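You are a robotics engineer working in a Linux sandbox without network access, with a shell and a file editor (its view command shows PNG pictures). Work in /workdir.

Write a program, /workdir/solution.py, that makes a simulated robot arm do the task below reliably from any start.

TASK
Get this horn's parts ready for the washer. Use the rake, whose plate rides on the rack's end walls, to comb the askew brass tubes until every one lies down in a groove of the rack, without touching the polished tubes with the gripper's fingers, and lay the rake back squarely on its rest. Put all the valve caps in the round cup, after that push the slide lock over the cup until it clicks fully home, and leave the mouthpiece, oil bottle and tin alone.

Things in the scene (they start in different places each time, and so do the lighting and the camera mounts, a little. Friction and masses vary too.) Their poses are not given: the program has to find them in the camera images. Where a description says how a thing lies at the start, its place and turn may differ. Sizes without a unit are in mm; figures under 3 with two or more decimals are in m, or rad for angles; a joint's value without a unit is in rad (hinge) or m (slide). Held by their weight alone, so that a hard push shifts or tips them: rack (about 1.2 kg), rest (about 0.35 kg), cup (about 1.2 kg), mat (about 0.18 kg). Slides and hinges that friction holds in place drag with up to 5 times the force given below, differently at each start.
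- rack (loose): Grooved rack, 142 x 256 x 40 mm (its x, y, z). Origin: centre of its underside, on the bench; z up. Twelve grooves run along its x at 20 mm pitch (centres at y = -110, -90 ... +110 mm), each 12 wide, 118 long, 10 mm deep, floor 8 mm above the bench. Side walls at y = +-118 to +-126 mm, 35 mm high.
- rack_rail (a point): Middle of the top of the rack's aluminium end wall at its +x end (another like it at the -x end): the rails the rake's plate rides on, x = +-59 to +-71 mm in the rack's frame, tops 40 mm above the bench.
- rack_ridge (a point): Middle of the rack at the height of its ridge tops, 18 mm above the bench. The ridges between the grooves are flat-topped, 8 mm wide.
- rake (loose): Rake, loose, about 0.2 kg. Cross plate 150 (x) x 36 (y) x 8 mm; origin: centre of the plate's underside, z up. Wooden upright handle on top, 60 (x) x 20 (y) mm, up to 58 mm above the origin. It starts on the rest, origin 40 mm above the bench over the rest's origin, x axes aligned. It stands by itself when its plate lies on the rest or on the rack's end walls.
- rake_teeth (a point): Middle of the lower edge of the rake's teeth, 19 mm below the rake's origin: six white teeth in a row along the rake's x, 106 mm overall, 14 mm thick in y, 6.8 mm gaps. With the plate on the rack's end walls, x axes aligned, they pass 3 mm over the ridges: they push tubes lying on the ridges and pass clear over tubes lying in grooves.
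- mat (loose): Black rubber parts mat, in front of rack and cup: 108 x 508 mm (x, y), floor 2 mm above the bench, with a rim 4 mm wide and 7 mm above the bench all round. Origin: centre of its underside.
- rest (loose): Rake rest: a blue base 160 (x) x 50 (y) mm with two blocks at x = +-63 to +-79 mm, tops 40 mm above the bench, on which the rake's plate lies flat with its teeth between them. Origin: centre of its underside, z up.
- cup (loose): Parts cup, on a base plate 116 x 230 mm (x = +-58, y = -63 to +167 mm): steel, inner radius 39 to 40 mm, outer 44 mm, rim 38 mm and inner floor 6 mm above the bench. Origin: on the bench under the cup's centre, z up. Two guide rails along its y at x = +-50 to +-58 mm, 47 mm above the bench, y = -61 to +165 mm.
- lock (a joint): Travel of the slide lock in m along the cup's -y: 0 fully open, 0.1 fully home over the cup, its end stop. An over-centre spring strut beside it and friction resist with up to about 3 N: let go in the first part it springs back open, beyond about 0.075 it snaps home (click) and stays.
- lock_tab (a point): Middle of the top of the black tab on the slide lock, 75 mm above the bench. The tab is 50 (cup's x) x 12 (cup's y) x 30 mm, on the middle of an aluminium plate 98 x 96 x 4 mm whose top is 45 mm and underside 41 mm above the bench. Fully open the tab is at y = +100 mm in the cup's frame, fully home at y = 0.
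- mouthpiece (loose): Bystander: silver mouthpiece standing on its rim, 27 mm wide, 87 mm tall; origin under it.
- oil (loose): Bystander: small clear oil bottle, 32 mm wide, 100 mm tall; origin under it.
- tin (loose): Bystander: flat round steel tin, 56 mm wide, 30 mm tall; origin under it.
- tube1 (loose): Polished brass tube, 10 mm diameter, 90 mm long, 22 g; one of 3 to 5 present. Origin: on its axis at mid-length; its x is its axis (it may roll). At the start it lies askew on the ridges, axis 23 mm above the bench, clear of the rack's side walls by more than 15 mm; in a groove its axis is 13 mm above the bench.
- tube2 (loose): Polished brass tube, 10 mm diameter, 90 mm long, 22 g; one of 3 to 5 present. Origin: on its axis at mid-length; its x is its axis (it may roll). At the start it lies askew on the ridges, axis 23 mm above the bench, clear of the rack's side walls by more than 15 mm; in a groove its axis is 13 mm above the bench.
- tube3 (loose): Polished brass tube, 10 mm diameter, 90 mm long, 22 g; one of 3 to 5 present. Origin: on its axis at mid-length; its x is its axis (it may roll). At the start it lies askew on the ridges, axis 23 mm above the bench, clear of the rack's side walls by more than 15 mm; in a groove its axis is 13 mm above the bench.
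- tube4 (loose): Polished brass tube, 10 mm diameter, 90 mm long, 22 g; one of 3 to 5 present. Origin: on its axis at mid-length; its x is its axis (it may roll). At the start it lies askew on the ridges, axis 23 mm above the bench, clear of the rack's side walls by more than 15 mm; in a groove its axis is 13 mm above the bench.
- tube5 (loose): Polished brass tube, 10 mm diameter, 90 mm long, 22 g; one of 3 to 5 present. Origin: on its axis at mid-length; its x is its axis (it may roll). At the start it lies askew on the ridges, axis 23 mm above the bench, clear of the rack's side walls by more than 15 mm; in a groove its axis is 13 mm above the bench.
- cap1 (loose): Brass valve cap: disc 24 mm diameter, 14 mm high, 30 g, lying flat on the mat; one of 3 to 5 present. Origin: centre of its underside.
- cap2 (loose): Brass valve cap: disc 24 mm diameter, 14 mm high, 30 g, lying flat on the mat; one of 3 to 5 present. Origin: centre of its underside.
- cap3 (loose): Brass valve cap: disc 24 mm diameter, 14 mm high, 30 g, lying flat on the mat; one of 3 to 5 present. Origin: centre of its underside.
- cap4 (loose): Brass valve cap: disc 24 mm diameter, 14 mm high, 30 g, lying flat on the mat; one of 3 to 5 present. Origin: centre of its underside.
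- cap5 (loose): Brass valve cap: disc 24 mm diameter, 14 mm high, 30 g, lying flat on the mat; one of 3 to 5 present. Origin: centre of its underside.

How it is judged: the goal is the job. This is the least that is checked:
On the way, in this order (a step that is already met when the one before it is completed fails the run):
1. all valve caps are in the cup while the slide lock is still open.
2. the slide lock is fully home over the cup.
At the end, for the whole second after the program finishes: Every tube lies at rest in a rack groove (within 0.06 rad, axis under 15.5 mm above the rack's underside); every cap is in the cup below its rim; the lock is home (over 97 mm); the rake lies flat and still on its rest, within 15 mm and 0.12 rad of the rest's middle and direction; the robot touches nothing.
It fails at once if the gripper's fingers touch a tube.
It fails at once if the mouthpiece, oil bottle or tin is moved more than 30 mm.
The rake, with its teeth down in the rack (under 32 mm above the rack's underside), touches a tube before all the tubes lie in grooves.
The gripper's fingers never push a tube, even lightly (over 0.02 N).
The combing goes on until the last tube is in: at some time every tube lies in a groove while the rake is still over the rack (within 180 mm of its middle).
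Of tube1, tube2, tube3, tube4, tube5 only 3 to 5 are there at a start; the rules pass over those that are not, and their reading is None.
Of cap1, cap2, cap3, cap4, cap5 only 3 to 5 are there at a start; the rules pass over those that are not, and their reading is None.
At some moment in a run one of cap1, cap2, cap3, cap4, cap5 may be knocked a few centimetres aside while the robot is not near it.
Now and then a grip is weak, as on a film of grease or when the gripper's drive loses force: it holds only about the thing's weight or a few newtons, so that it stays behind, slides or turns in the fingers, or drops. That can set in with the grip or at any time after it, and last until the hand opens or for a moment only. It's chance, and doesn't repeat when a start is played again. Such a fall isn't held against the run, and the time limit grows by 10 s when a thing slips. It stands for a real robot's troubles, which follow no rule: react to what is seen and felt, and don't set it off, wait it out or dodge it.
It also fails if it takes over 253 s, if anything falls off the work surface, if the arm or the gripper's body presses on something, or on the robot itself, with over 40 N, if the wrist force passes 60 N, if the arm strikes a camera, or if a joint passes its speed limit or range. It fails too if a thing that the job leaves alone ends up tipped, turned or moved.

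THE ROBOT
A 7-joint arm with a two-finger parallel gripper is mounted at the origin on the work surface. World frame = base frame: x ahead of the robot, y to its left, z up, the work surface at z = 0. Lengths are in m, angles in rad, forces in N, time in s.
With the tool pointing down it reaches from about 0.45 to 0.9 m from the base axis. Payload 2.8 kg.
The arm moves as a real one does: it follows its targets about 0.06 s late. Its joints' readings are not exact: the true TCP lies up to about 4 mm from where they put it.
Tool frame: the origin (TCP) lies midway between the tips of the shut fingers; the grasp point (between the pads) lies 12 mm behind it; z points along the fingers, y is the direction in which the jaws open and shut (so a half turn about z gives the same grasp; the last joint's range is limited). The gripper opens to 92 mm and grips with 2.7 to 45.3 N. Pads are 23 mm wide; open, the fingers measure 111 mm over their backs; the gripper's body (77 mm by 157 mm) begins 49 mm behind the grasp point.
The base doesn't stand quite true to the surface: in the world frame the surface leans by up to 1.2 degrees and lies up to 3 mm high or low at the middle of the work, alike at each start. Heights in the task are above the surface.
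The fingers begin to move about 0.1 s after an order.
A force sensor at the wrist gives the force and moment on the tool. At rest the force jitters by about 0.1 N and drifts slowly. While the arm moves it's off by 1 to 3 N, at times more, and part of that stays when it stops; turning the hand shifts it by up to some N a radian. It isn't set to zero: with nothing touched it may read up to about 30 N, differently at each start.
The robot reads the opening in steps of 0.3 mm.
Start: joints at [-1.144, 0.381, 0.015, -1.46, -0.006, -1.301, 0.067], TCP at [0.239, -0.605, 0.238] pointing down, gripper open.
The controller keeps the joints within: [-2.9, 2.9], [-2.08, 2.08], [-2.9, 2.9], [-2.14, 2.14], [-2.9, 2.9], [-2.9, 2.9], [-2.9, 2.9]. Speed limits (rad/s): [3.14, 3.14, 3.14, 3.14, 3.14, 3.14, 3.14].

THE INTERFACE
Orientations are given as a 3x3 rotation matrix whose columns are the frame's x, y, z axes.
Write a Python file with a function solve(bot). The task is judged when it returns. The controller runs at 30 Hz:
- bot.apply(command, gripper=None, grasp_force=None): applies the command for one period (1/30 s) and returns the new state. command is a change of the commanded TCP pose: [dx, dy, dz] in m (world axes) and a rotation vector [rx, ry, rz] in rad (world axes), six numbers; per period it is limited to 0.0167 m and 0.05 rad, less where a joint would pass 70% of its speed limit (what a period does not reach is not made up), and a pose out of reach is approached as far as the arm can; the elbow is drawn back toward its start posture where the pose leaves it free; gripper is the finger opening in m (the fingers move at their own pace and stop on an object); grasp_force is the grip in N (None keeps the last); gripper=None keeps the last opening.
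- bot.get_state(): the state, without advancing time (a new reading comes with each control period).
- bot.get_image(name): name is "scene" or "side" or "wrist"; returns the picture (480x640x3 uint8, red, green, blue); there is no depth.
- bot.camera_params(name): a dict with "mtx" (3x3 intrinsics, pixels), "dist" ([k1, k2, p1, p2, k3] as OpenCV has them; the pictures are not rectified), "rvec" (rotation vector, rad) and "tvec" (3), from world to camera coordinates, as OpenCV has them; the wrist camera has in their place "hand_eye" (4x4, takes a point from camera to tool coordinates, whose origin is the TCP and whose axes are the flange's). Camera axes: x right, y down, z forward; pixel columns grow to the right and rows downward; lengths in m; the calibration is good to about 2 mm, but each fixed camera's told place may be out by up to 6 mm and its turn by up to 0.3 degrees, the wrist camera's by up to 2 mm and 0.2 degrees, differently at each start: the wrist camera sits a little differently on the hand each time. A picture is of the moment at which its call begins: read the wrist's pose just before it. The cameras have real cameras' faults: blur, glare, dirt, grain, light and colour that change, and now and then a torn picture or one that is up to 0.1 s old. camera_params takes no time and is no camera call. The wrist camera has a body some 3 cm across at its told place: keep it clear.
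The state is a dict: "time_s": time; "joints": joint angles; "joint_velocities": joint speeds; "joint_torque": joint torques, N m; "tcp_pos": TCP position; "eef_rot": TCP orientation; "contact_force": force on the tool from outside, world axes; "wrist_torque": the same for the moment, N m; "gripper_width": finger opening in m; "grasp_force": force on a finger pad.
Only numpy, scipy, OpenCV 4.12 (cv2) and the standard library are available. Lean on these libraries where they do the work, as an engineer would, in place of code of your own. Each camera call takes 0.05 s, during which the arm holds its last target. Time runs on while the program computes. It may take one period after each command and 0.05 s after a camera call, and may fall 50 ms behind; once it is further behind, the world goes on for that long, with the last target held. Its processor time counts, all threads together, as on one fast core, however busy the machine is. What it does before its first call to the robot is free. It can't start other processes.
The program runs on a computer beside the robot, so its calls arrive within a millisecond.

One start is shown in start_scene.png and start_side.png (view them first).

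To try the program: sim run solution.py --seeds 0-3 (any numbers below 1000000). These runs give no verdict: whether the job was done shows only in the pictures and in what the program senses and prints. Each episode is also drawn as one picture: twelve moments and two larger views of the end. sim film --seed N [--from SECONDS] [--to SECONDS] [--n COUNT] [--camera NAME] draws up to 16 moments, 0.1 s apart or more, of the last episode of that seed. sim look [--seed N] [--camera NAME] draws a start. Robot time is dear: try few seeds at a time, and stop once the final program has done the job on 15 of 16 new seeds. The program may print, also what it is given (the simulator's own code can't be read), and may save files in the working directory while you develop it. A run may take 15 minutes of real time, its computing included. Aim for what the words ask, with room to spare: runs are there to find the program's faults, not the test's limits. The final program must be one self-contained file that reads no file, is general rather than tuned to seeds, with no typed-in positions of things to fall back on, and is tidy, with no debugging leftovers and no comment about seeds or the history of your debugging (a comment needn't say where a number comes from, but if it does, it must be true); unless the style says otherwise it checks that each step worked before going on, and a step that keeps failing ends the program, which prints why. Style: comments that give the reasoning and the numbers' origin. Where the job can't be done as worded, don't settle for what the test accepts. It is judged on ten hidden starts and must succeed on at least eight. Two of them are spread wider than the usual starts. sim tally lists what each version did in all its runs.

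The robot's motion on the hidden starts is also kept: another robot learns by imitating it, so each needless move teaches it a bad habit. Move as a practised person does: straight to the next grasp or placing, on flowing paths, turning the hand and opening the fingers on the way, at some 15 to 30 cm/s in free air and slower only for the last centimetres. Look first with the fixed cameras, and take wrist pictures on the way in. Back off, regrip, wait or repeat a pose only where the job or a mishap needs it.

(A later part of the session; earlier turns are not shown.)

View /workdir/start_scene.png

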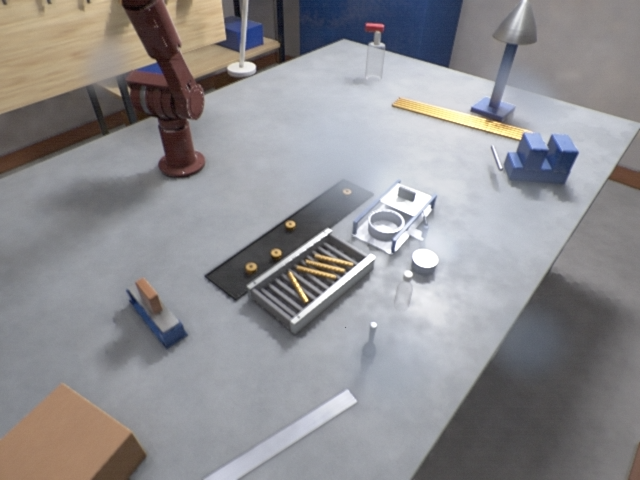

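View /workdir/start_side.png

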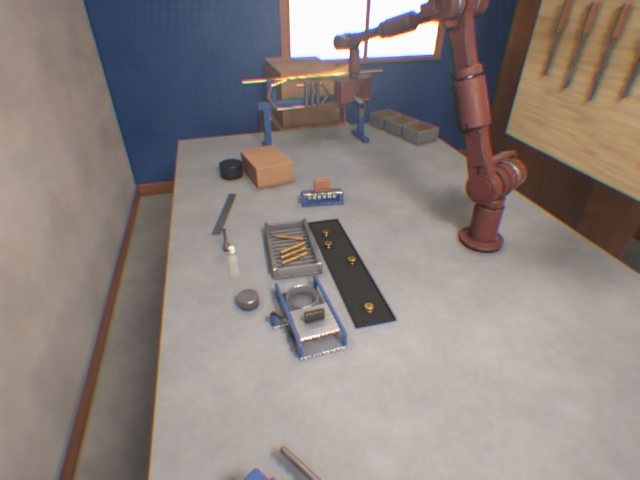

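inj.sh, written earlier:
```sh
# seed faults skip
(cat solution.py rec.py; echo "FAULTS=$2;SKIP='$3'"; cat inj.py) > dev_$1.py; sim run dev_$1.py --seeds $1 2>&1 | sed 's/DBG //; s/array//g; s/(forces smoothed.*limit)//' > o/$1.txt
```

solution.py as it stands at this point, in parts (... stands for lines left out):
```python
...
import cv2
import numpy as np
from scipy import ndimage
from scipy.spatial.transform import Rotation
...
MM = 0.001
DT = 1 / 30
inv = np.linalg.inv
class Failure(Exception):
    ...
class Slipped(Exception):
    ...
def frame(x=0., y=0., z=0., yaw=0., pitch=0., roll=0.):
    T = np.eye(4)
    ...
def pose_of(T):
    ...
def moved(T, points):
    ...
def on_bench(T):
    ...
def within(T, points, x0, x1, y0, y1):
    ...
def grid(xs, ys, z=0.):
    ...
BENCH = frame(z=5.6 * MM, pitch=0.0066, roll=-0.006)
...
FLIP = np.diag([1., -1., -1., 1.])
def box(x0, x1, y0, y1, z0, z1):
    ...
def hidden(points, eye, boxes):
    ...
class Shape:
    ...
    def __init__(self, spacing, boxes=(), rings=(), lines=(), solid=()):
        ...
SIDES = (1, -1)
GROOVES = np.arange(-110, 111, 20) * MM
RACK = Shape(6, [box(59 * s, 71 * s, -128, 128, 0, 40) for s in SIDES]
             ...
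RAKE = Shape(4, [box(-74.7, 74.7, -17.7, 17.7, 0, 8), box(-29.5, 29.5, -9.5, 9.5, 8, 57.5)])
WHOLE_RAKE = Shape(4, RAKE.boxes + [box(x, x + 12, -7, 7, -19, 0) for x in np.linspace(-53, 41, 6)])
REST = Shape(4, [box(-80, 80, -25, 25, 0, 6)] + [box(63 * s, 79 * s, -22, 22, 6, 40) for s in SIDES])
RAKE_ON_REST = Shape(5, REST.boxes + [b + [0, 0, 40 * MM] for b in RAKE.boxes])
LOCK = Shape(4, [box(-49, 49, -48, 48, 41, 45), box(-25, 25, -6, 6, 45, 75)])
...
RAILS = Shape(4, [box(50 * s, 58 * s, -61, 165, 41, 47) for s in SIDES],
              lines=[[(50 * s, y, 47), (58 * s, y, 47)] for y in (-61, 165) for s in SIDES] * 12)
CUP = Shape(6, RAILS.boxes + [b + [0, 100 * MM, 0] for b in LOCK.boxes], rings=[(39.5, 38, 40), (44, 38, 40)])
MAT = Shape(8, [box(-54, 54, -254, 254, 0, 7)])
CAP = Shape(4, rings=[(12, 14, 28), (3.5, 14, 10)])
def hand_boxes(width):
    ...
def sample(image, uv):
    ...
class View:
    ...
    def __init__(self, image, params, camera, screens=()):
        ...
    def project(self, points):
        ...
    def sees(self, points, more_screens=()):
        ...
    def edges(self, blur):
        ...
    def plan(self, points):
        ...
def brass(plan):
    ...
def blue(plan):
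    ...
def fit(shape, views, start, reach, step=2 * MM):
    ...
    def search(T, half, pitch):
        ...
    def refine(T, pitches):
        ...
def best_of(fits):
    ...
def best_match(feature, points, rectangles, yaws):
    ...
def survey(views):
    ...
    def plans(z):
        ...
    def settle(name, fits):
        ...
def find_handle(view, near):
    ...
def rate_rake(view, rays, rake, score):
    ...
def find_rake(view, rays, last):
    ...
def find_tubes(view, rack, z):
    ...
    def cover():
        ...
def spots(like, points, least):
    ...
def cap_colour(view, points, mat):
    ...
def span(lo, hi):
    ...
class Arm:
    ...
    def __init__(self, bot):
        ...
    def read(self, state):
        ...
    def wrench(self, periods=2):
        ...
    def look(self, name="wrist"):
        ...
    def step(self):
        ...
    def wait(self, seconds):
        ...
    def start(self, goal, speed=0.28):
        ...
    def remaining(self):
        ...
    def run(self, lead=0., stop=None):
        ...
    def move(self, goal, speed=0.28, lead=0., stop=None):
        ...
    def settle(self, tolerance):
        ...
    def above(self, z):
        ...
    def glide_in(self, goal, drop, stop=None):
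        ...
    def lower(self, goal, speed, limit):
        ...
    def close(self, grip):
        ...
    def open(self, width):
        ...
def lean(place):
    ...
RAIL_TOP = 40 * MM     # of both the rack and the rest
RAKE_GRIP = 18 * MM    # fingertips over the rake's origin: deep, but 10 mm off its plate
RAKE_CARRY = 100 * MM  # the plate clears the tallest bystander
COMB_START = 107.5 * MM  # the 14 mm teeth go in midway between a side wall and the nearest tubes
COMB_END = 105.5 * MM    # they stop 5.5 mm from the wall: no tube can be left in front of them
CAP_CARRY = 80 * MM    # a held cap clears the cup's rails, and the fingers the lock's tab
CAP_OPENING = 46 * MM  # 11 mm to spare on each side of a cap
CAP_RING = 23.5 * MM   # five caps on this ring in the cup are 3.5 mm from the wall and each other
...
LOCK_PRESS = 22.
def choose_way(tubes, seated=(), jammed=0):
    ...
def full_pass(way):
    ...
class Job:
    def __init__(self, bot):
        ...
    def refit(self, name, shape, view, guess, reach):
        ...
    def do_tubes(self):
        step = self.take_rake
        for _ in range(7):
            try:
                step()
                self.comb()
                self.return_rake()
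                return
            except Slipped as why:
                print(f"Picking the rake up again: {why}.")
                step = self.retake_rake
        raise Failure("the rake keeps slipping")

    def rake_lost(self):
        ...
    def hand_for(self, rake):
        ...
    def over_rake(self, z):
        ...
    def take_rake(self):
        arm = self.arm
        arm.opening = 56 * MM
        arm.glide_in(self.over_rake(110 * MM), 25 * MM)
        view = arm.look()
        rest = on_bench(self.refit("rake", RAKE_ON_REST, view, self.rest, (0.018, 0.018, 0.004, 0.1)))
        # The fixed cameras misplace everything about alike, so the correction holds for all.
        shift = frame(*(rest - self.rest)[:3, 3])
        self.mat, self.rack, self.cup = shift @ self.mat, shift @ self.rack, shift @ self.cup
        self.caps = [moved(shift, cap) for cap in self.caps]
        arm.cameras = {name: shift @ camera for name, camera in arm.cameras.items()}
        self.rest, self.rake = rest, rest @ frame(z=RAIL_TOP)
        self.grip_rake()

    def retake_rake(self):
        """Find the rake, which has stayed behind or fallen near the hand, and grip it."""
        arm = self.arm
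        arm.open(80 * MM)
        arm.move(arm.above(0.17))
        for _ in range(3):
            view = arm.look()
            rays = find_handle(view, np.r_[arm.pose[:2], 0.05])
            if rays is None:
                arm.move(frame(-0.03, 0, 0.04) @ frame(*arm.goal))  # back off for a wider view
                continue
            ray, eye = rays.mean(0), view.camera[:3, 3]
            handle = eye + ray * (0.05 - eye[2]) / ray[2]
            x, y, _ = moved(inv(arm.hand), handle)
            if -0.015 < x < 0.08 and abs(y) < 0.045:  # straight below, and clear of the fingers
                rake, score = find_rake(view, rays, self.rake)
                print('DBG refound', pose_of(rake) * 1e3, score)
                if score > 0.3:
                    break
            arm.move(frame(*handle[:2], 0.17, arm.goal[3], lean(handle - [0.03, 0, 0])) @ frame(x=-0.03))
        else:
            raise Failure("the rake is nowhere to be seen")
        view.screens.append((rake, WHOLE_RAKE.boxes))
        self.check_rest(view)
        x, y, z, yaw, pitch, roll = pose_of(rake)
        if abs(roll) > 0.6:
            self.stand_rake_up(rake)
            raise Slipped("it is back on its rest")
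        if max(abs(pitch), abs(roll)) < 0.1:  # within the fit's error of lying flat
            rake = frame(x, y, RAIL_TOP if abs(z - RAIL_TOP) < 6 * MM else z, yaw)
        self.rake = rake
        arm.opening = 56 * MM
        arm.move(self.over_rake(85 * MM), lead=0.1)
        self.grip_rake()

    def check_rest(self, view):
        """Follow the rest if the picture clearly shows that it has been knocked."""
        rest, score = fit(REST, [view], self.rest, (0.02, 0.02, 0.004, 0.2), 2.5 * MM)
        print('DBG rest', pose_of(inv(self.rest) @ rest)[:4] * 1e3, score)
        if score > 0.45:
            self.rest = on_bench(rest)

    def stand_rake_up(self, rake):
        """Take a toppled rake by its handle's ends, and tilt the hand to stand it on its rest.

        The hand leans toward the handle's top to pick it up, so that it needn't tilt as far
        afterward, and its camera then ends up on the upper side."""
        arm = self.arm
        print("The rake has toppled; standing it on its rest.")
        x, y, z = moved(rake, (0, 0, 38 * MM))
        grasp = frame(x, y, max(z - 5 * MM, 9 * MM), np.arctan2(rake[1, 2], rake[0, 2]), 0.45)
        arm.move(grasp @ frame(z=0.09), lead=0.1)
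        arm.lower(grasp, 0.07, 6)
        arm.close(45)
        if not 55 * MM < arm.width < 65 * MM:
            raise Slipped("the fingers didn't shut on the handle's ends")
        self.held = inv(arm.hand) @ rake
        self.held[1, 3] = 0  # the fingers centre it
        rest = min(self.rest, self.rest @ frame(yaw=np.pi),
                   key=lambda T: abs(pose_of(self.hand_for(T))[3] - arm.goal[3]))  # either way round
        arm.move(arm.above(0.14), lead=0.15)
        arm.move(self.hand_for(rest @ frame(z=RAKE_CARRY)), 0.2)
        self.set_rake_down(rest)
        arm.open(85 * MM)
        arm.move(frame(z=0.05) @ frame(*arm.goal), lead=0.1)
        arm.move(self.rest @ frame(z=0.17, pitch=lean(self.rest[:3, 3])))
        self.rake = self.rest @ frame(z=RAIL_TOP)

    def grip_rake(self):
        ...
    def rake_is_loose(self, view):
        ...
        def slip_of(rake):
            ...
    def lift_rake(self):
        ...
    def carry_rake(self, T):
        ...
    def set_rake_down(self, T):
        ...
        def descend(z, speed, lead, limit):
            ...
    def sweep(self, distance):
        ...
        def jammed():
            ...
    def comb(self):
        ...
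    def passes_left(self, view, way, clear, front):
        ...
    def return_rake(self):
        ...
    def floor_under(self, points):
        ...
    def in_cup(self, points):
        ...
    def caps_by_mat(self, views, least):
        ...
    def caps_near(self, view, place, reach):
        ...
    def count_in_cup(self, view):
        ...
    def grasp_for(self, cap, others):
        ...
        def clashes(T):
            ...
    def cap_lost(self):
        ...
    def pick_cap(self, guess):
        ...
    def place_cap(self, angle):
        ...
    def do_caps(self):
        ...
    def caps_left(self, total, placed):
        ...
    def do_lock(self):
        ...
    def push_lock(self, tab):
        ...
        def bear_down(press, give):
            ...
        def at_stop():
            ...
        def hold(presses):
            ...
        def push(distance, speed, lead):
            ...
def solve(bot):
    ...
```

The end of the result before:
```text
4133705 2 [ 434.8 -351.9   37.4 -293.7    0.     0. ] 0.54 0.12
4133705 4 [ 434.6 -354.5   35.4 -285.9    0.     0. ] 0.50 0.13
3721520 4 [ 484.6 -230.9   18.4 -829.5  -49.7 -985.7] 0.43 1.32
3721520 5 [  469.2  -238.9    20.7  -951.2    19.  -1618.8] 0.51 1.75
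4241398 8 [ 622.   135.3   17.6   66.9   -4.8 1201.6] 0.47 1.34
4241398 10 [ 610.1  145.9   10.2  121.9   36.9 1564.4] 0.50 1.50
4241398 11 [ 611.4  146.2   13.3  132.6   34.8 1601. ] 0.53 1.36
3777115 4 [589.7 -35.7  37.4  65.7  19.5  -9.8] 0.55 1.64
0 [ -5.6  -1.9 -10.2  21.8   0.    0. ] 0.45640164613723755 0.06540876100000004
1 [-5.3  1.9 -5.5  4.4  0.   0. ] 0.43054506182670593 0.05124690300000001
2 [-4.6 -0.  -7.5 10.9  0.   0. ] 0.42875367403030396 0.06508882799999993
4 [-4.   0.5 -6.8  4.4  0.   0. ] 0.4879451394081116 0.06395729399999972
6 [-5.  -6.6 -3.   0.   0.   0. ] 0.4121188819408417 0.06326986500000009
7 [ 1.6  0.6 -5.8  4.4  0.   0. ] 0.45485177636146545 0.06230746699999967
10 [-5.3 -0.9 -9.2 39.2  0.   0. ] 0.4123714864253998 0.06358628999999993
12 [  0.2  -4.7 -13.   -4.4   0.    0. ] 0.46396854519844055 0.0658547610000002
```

```bash
cd /workdir; python3 - <<'E'
s=open('solution.py').read()
a=s.index("    def check_rest");b=s.index("    def stand_rake_up")
s=s[:a]+'''    def check_rest(self):
        """After a mishap, see with the fixed cameras whether the empty rest has been knocked."""
        views = [self.arm.look(name) for name in self.arm.cameras]
        rest, score = fit(REST, views, self.rest, (0.03, 0.03, 0, 0.3), 2.5 * MM)
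        x, y, _, yaw, _, _ = pose_of(inv(self.rest) @ rest)
        print('DBG rest', pose_of(inv(self.rest) @ rest)[:4] * 1e3, score)
        if score > 0.25 and (np.hypot(x, y) > 5 * MM or abs(yaw) > 0.05):  # more than their own error
            self.rest = rest

'''+s[b:]
s=s.replace("""        view.screens.append((rake, WHOLE_RAKE.boxes))
        self.check_rest(view)
""","").replace("""        view = arm.look()
        rake, score = fit(RAKE, [view], self.rest @ frame(z=RAIL_TOP), (0.014, 0.014, 0.008, 0.1))
        view.screens.append((rake, RAKE.boxes))
        self.check_rest(view)
""","""        rake, score = fit(RAKE, [arm.look()], self.rest @ frame(z=RAIL_TOP), (0.014, 0.014, 0.008, 0.1))
""")
s=s.replace("""        print("The rake has toppled; standing it on its rest.")
""","""        print("The rake has toppled; standing it on its rest.")
        self.check_rest()
""")
a=s.index("        step = self.take_rake");b=s.index("        raise Failure(\"the rake keeps")
s=s[:a]+'''        for mishaps in range(7):
            try:
                if mishaps:
                    self.retake_rake()
                else:
                    self.take_rake()
                self.comb()
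                if mishaps:
                    self.check_rest()
                self.return_rake()
                return
            except Slipped as why:
                print(f"Picking the rake up again: {why}.")
'''+s[b:]
open('solution.py','w').write(s)
E
sh inj.sh 5 "[(3.45,12,.024)]" caps & sh inj.sh 9 "[(4.4,2,.021)]" caps & sh inj.sh 8 "[(4.6,8,.026)]" caps & sh inj.sh 2 "[(8.0,2,.021),(16,99,.0205)]" caps & wait; cat o/5.txt o/9.txt o/8.txt o/2.txt
```

```text
seed 5: ran (20.06 s, 0.36 s of it while the program computed)
  peaks : {'wrist_N': 5.51, 'joint_speed': 0.15}
  printed:
    [486.4  43.5   3. ] [635.9 202.6  49.8] [ 443.9 -348.8 -264.5] [643.7 -43.1 -49.8] [-50.5  33.5  63.5] [ 107.5 -105.5] 4
    rake [ -7.7  -5.5  -1.6 -25.3] 0.42 t=2.3
    first [-0.1 26. ] [-0.5 -0.5 54.7]
    held [ -2.1 -51.6  -2.9] 0.50
    Picking the rake up again: it fell.
    refound [ 434.7 -352.9   37.8 -289.9    0.     0. ] 0.6206518411636353
    first [ 1.4 37.5] [-0.1 -0.5 55.4]
    held [ 0.2 -0.9 -8.7] 0.53
    held [-0.   0.3  0. ] 0.47
    rack [ 6.5 -2.  -1.  -2. ] 0.51 t=9.6
    down [-0.   1.  39.8  0.9 -0.6 -0.6]
    sweep False [-0.7 -0.5 -0.3 -0.5] [ 0.3  0.5  2.6 -0.3] [ 1.1  1.7  7.5 -0.2] [   0.2 -107.9   40.1   -3.7   -1.4   -0.4]
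    held [0.  0.3 0. ] 0.53
    rack [-0.8  0.3 -2.6  0. ] 0.67 t=15.2
    tubes [-71.5 -11.5  50.    0.    0.    0. ]
    rest [-0.2 -0.6  0.  10.9] 0.37400439381599426
    held [ 0.  -1.  -7.2] 0.52
    down [-0.1 -0.  39.  -0.   0.6  0. ]
    placed [ 0.5 -0.2 37.6  0.   0.   0. ] 0.6036417484283447
    Done: tubes in their grooves, rake on its rest, caps in the cup, lock home.
    key 4133705
seed 5 drawn, picture: /workdir/pics/film_44_5.png
1 run
seed 9: ran (22.72 s, 0.46 s of it while the program computed)
  peaks : {'wrist_N': 4.41, 'joint_speed': 0.17}
  printed:
    [491.7  69.2   7.4] [632.  228.8  45.2] [ 489.  -324.4   57. ] [652.6 -31.1  68.3] [-76.    9.5  65. ] [ 107.5 -105.5] 4
    rake [-10.6 -11.8  -1.2   0. ] 0.44 t=2.5
    first [ 1.8 15.9] [-1.6 -1.1 44.6]
    held [0. 0. 0.] 0.46
    held [ -0.7 -34.5   7.8] 0.45
    rack [ 5.7 -3.3 -0.6 -2. ] 0.47 t=6.5
    down [-0.3  2.3 31.3  3.2  0.4  0.4]
    Picking the rake up again: it is loose in the fingers.
    refound [640.8  62.4  38.6  69.4   0.    0. ] 0.5135861039161682
    first [ 1.  11.5] [ 0.2 -1.  46.8]
    held [0.  0.3 2.9] 0.47
    held [0.1 0.4 4.3] 0.46
    rack [-0.2  0.5  0.   2. ] 0.46 t=12.5
    down [-0.3 -0.1 40.4  0.1  1.1 -0.4]
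    sweep False [-0.1 -0.1 -0.7 -0.5] [ 0.3  0.7  2.6 -0.3] [1.  1.6 5.7 0.8] [  -0.  -107.3   40.6    0.    -0.6   -0.1]
    held [-0.   0.3  7.2] 0.51
    rack [-0.9  0.7 -1.4  0. ] 0.61 t=18.0
    tubes [-50.5  50.    0.    0. ]
    rest [0.6 0.5 0.  6.5] 0.2828792333602905
    held [-0.  -0.6 23.1] 0.51
    down [-0.4  0.2 39.8  0.   1.7  1. ]
    placed [ 0.5 -0.2 39.6 -0.   0.   0. ] 0.5533588528633118
    Done: tubes in their grooves, rake on its rest, caps in the cup, lock home.
    key 4241398
seed 9 drawn, picture: /workdir/pics/film_45_9.png
1 run
seed 8: ran (9.34 s, 0.94 s of it while the program computed)
  peaks : {'wrist_N': 3.35, 'joint_speed': 0.16}
  printed:
    [465.4 -34.7  -1.7] [608.3  97.9 -38.1] [ 492.1 -377.8 -165.8] [ 609.4 -122.6   58.7] [-44.5  11.   68. ] [ 107.5 -105.5] 4
    rake [-12.    0.2  -1.8  11.8] 0.48 t=2.4
    first [0.1 2.9] [-1.   0.5 47.7]
    held [-0.2 -0.3  0. ] 0.42
    Picking the rake up again: it fell.
    refound [  506.8  -181.1    11.9   201.1    -2.4 -1538.2] 0.2312500080437336
    refound [  506.5  -181.8    11.    210.7   -55.5 -1580. ] 0.22015174952420322
    Stopped: the rake is nowhere to be seen.
    key 3721520
seed 8 drawn, picture: /workdir/pics/film_42_8.png
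1 run
seed 2: ran (35.38 s, 0.76 s of it while the program computed)
  peaks : {'wrist_N': 7.93, 'joint_speed': 0.15}
  printed:
    [464.1  16.9   3.9] [615.2 166.   21.7] [ 497.2 -337.6 -272.1] [610.  -89.8 -97.9] [-73.  -47.5  36.5  66.5] [-107.5  -35.   107.5 -105.5] 3
    rake [-11.4 -14.   -2.4 -13.5] 0.42 t=2.4
    first [-0.1 15.9] [-0.1 -0.2 54.9]
    held [-0.2  0.8  7.2] 0.55
    held [-0.5  0.3 10.1] 0.50
    rack [ 2.5 -1.2 -2.6 -4.1] 0.50 t=5.4
    down [ 0.8  1.5 39.7  2.5 -0.6 -0.5]
    sweep False [ 0.2  0.2  0.4 -0.5] [ 0.6  0.6  2.4 -0.5] [ 1.2  1.4  7.1 -0.4] [  0.4 -33.3  39.7   1.6  -0.7  -0.1]
    held [ -1.9 -25.3 -15.3] 0.53
    down [ 0.3 -0.3 41.9 -0.3 -1.6 -0.8]
    Picking the rake up again: it is loose in the fingers.
    refound [ 594.6 -135.5   37.   -96.7    0.     0. ] 0.597646176815033
    first [-0.6 23.1] [ 0.6 -0.5 52.4]
    Picking the rake up again: it stayed behind.
    refound [ 593.6 -136.3   36.8  -94.9   -0.     0.2] 0.6032532453536987
    first [ -1.9 -11.5] [ 0.6 -0.5 52.8]
    held [-0.2 -0.4 24.5] 0.51
    held [ -7.3  -6.2 -37.5] 0.26
    rack [ 0.5  0.2 -2.4  4.1] 0.54 t=16.6
    down [ -4.2   2.   78.8  -2.5 -42.5   2.2]
    Picking the rake up again: it is loose in the fingers.
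    refound [ 581.1 -209.8   36.7 -102.4    3.9   11.7] 0.5734212398529053
    first [-2.7  5.8] [ 0.5 -0.5 55.1]
    held [0.  0.3 2.9] 0.54
    held [-0.  0.  0.] 0.52
    rack [-0.6 -0.  -2.2 -8.1] 0.55 t=21.4
    down [ 0.  -0.6 39.9 -1.  -0.3 -0.3]
    sweep False [-0.  -0.6  0.4 -0.6] [ 0.4  0.1  2.4 -0.5] [ 0.9  1.2  7.5 -0.4] [  0.3 -33.6  39.8   1.6  -0.6  -0.2]
    held [0.  0.6 8.7] 0.51
    held [ 0.   1.  10.1] 0.48
    rack [ 0.7 -0.9 -0.4  3.1] 0.46 t=25.5
    down [-0.2  0.1 40.8  0.9  1.  -0.5]
    sweep False [-0.2  0.1  0.2 -0.5] [ 0.3  0.7  2.6 -0.4] [ 0.9  1.5  6.7 -0.2] [  -0.4 -107.7   41.    -0.4    0.1   -0.1]
    held [0.  0.3 2.9] 0.53
    rack [-1.1  0.  -0.4  4.1] 0.52 t=31.0
    tubes [-50.5 -29.5 -10.   50.    0.    0.    0.    0. ]
    rest [ 0.3  0.3  0.  -0. ] 0.25619077682495117
    held [ 0.3  1.8 10.1] 0.55
    down [-0.5 -0.1 42.   1.   2.1  0.3]
    placed [-0.2 -0.4 37.8 -0.   0.   0. ] 0.6123594045639038
    Done: tubes in their grooves, rake on its rest, caps in the cup, lock home.
    key 3967816
seed 2 drawn, picture: /workdir/pics/film_43_2.png
1 run
```

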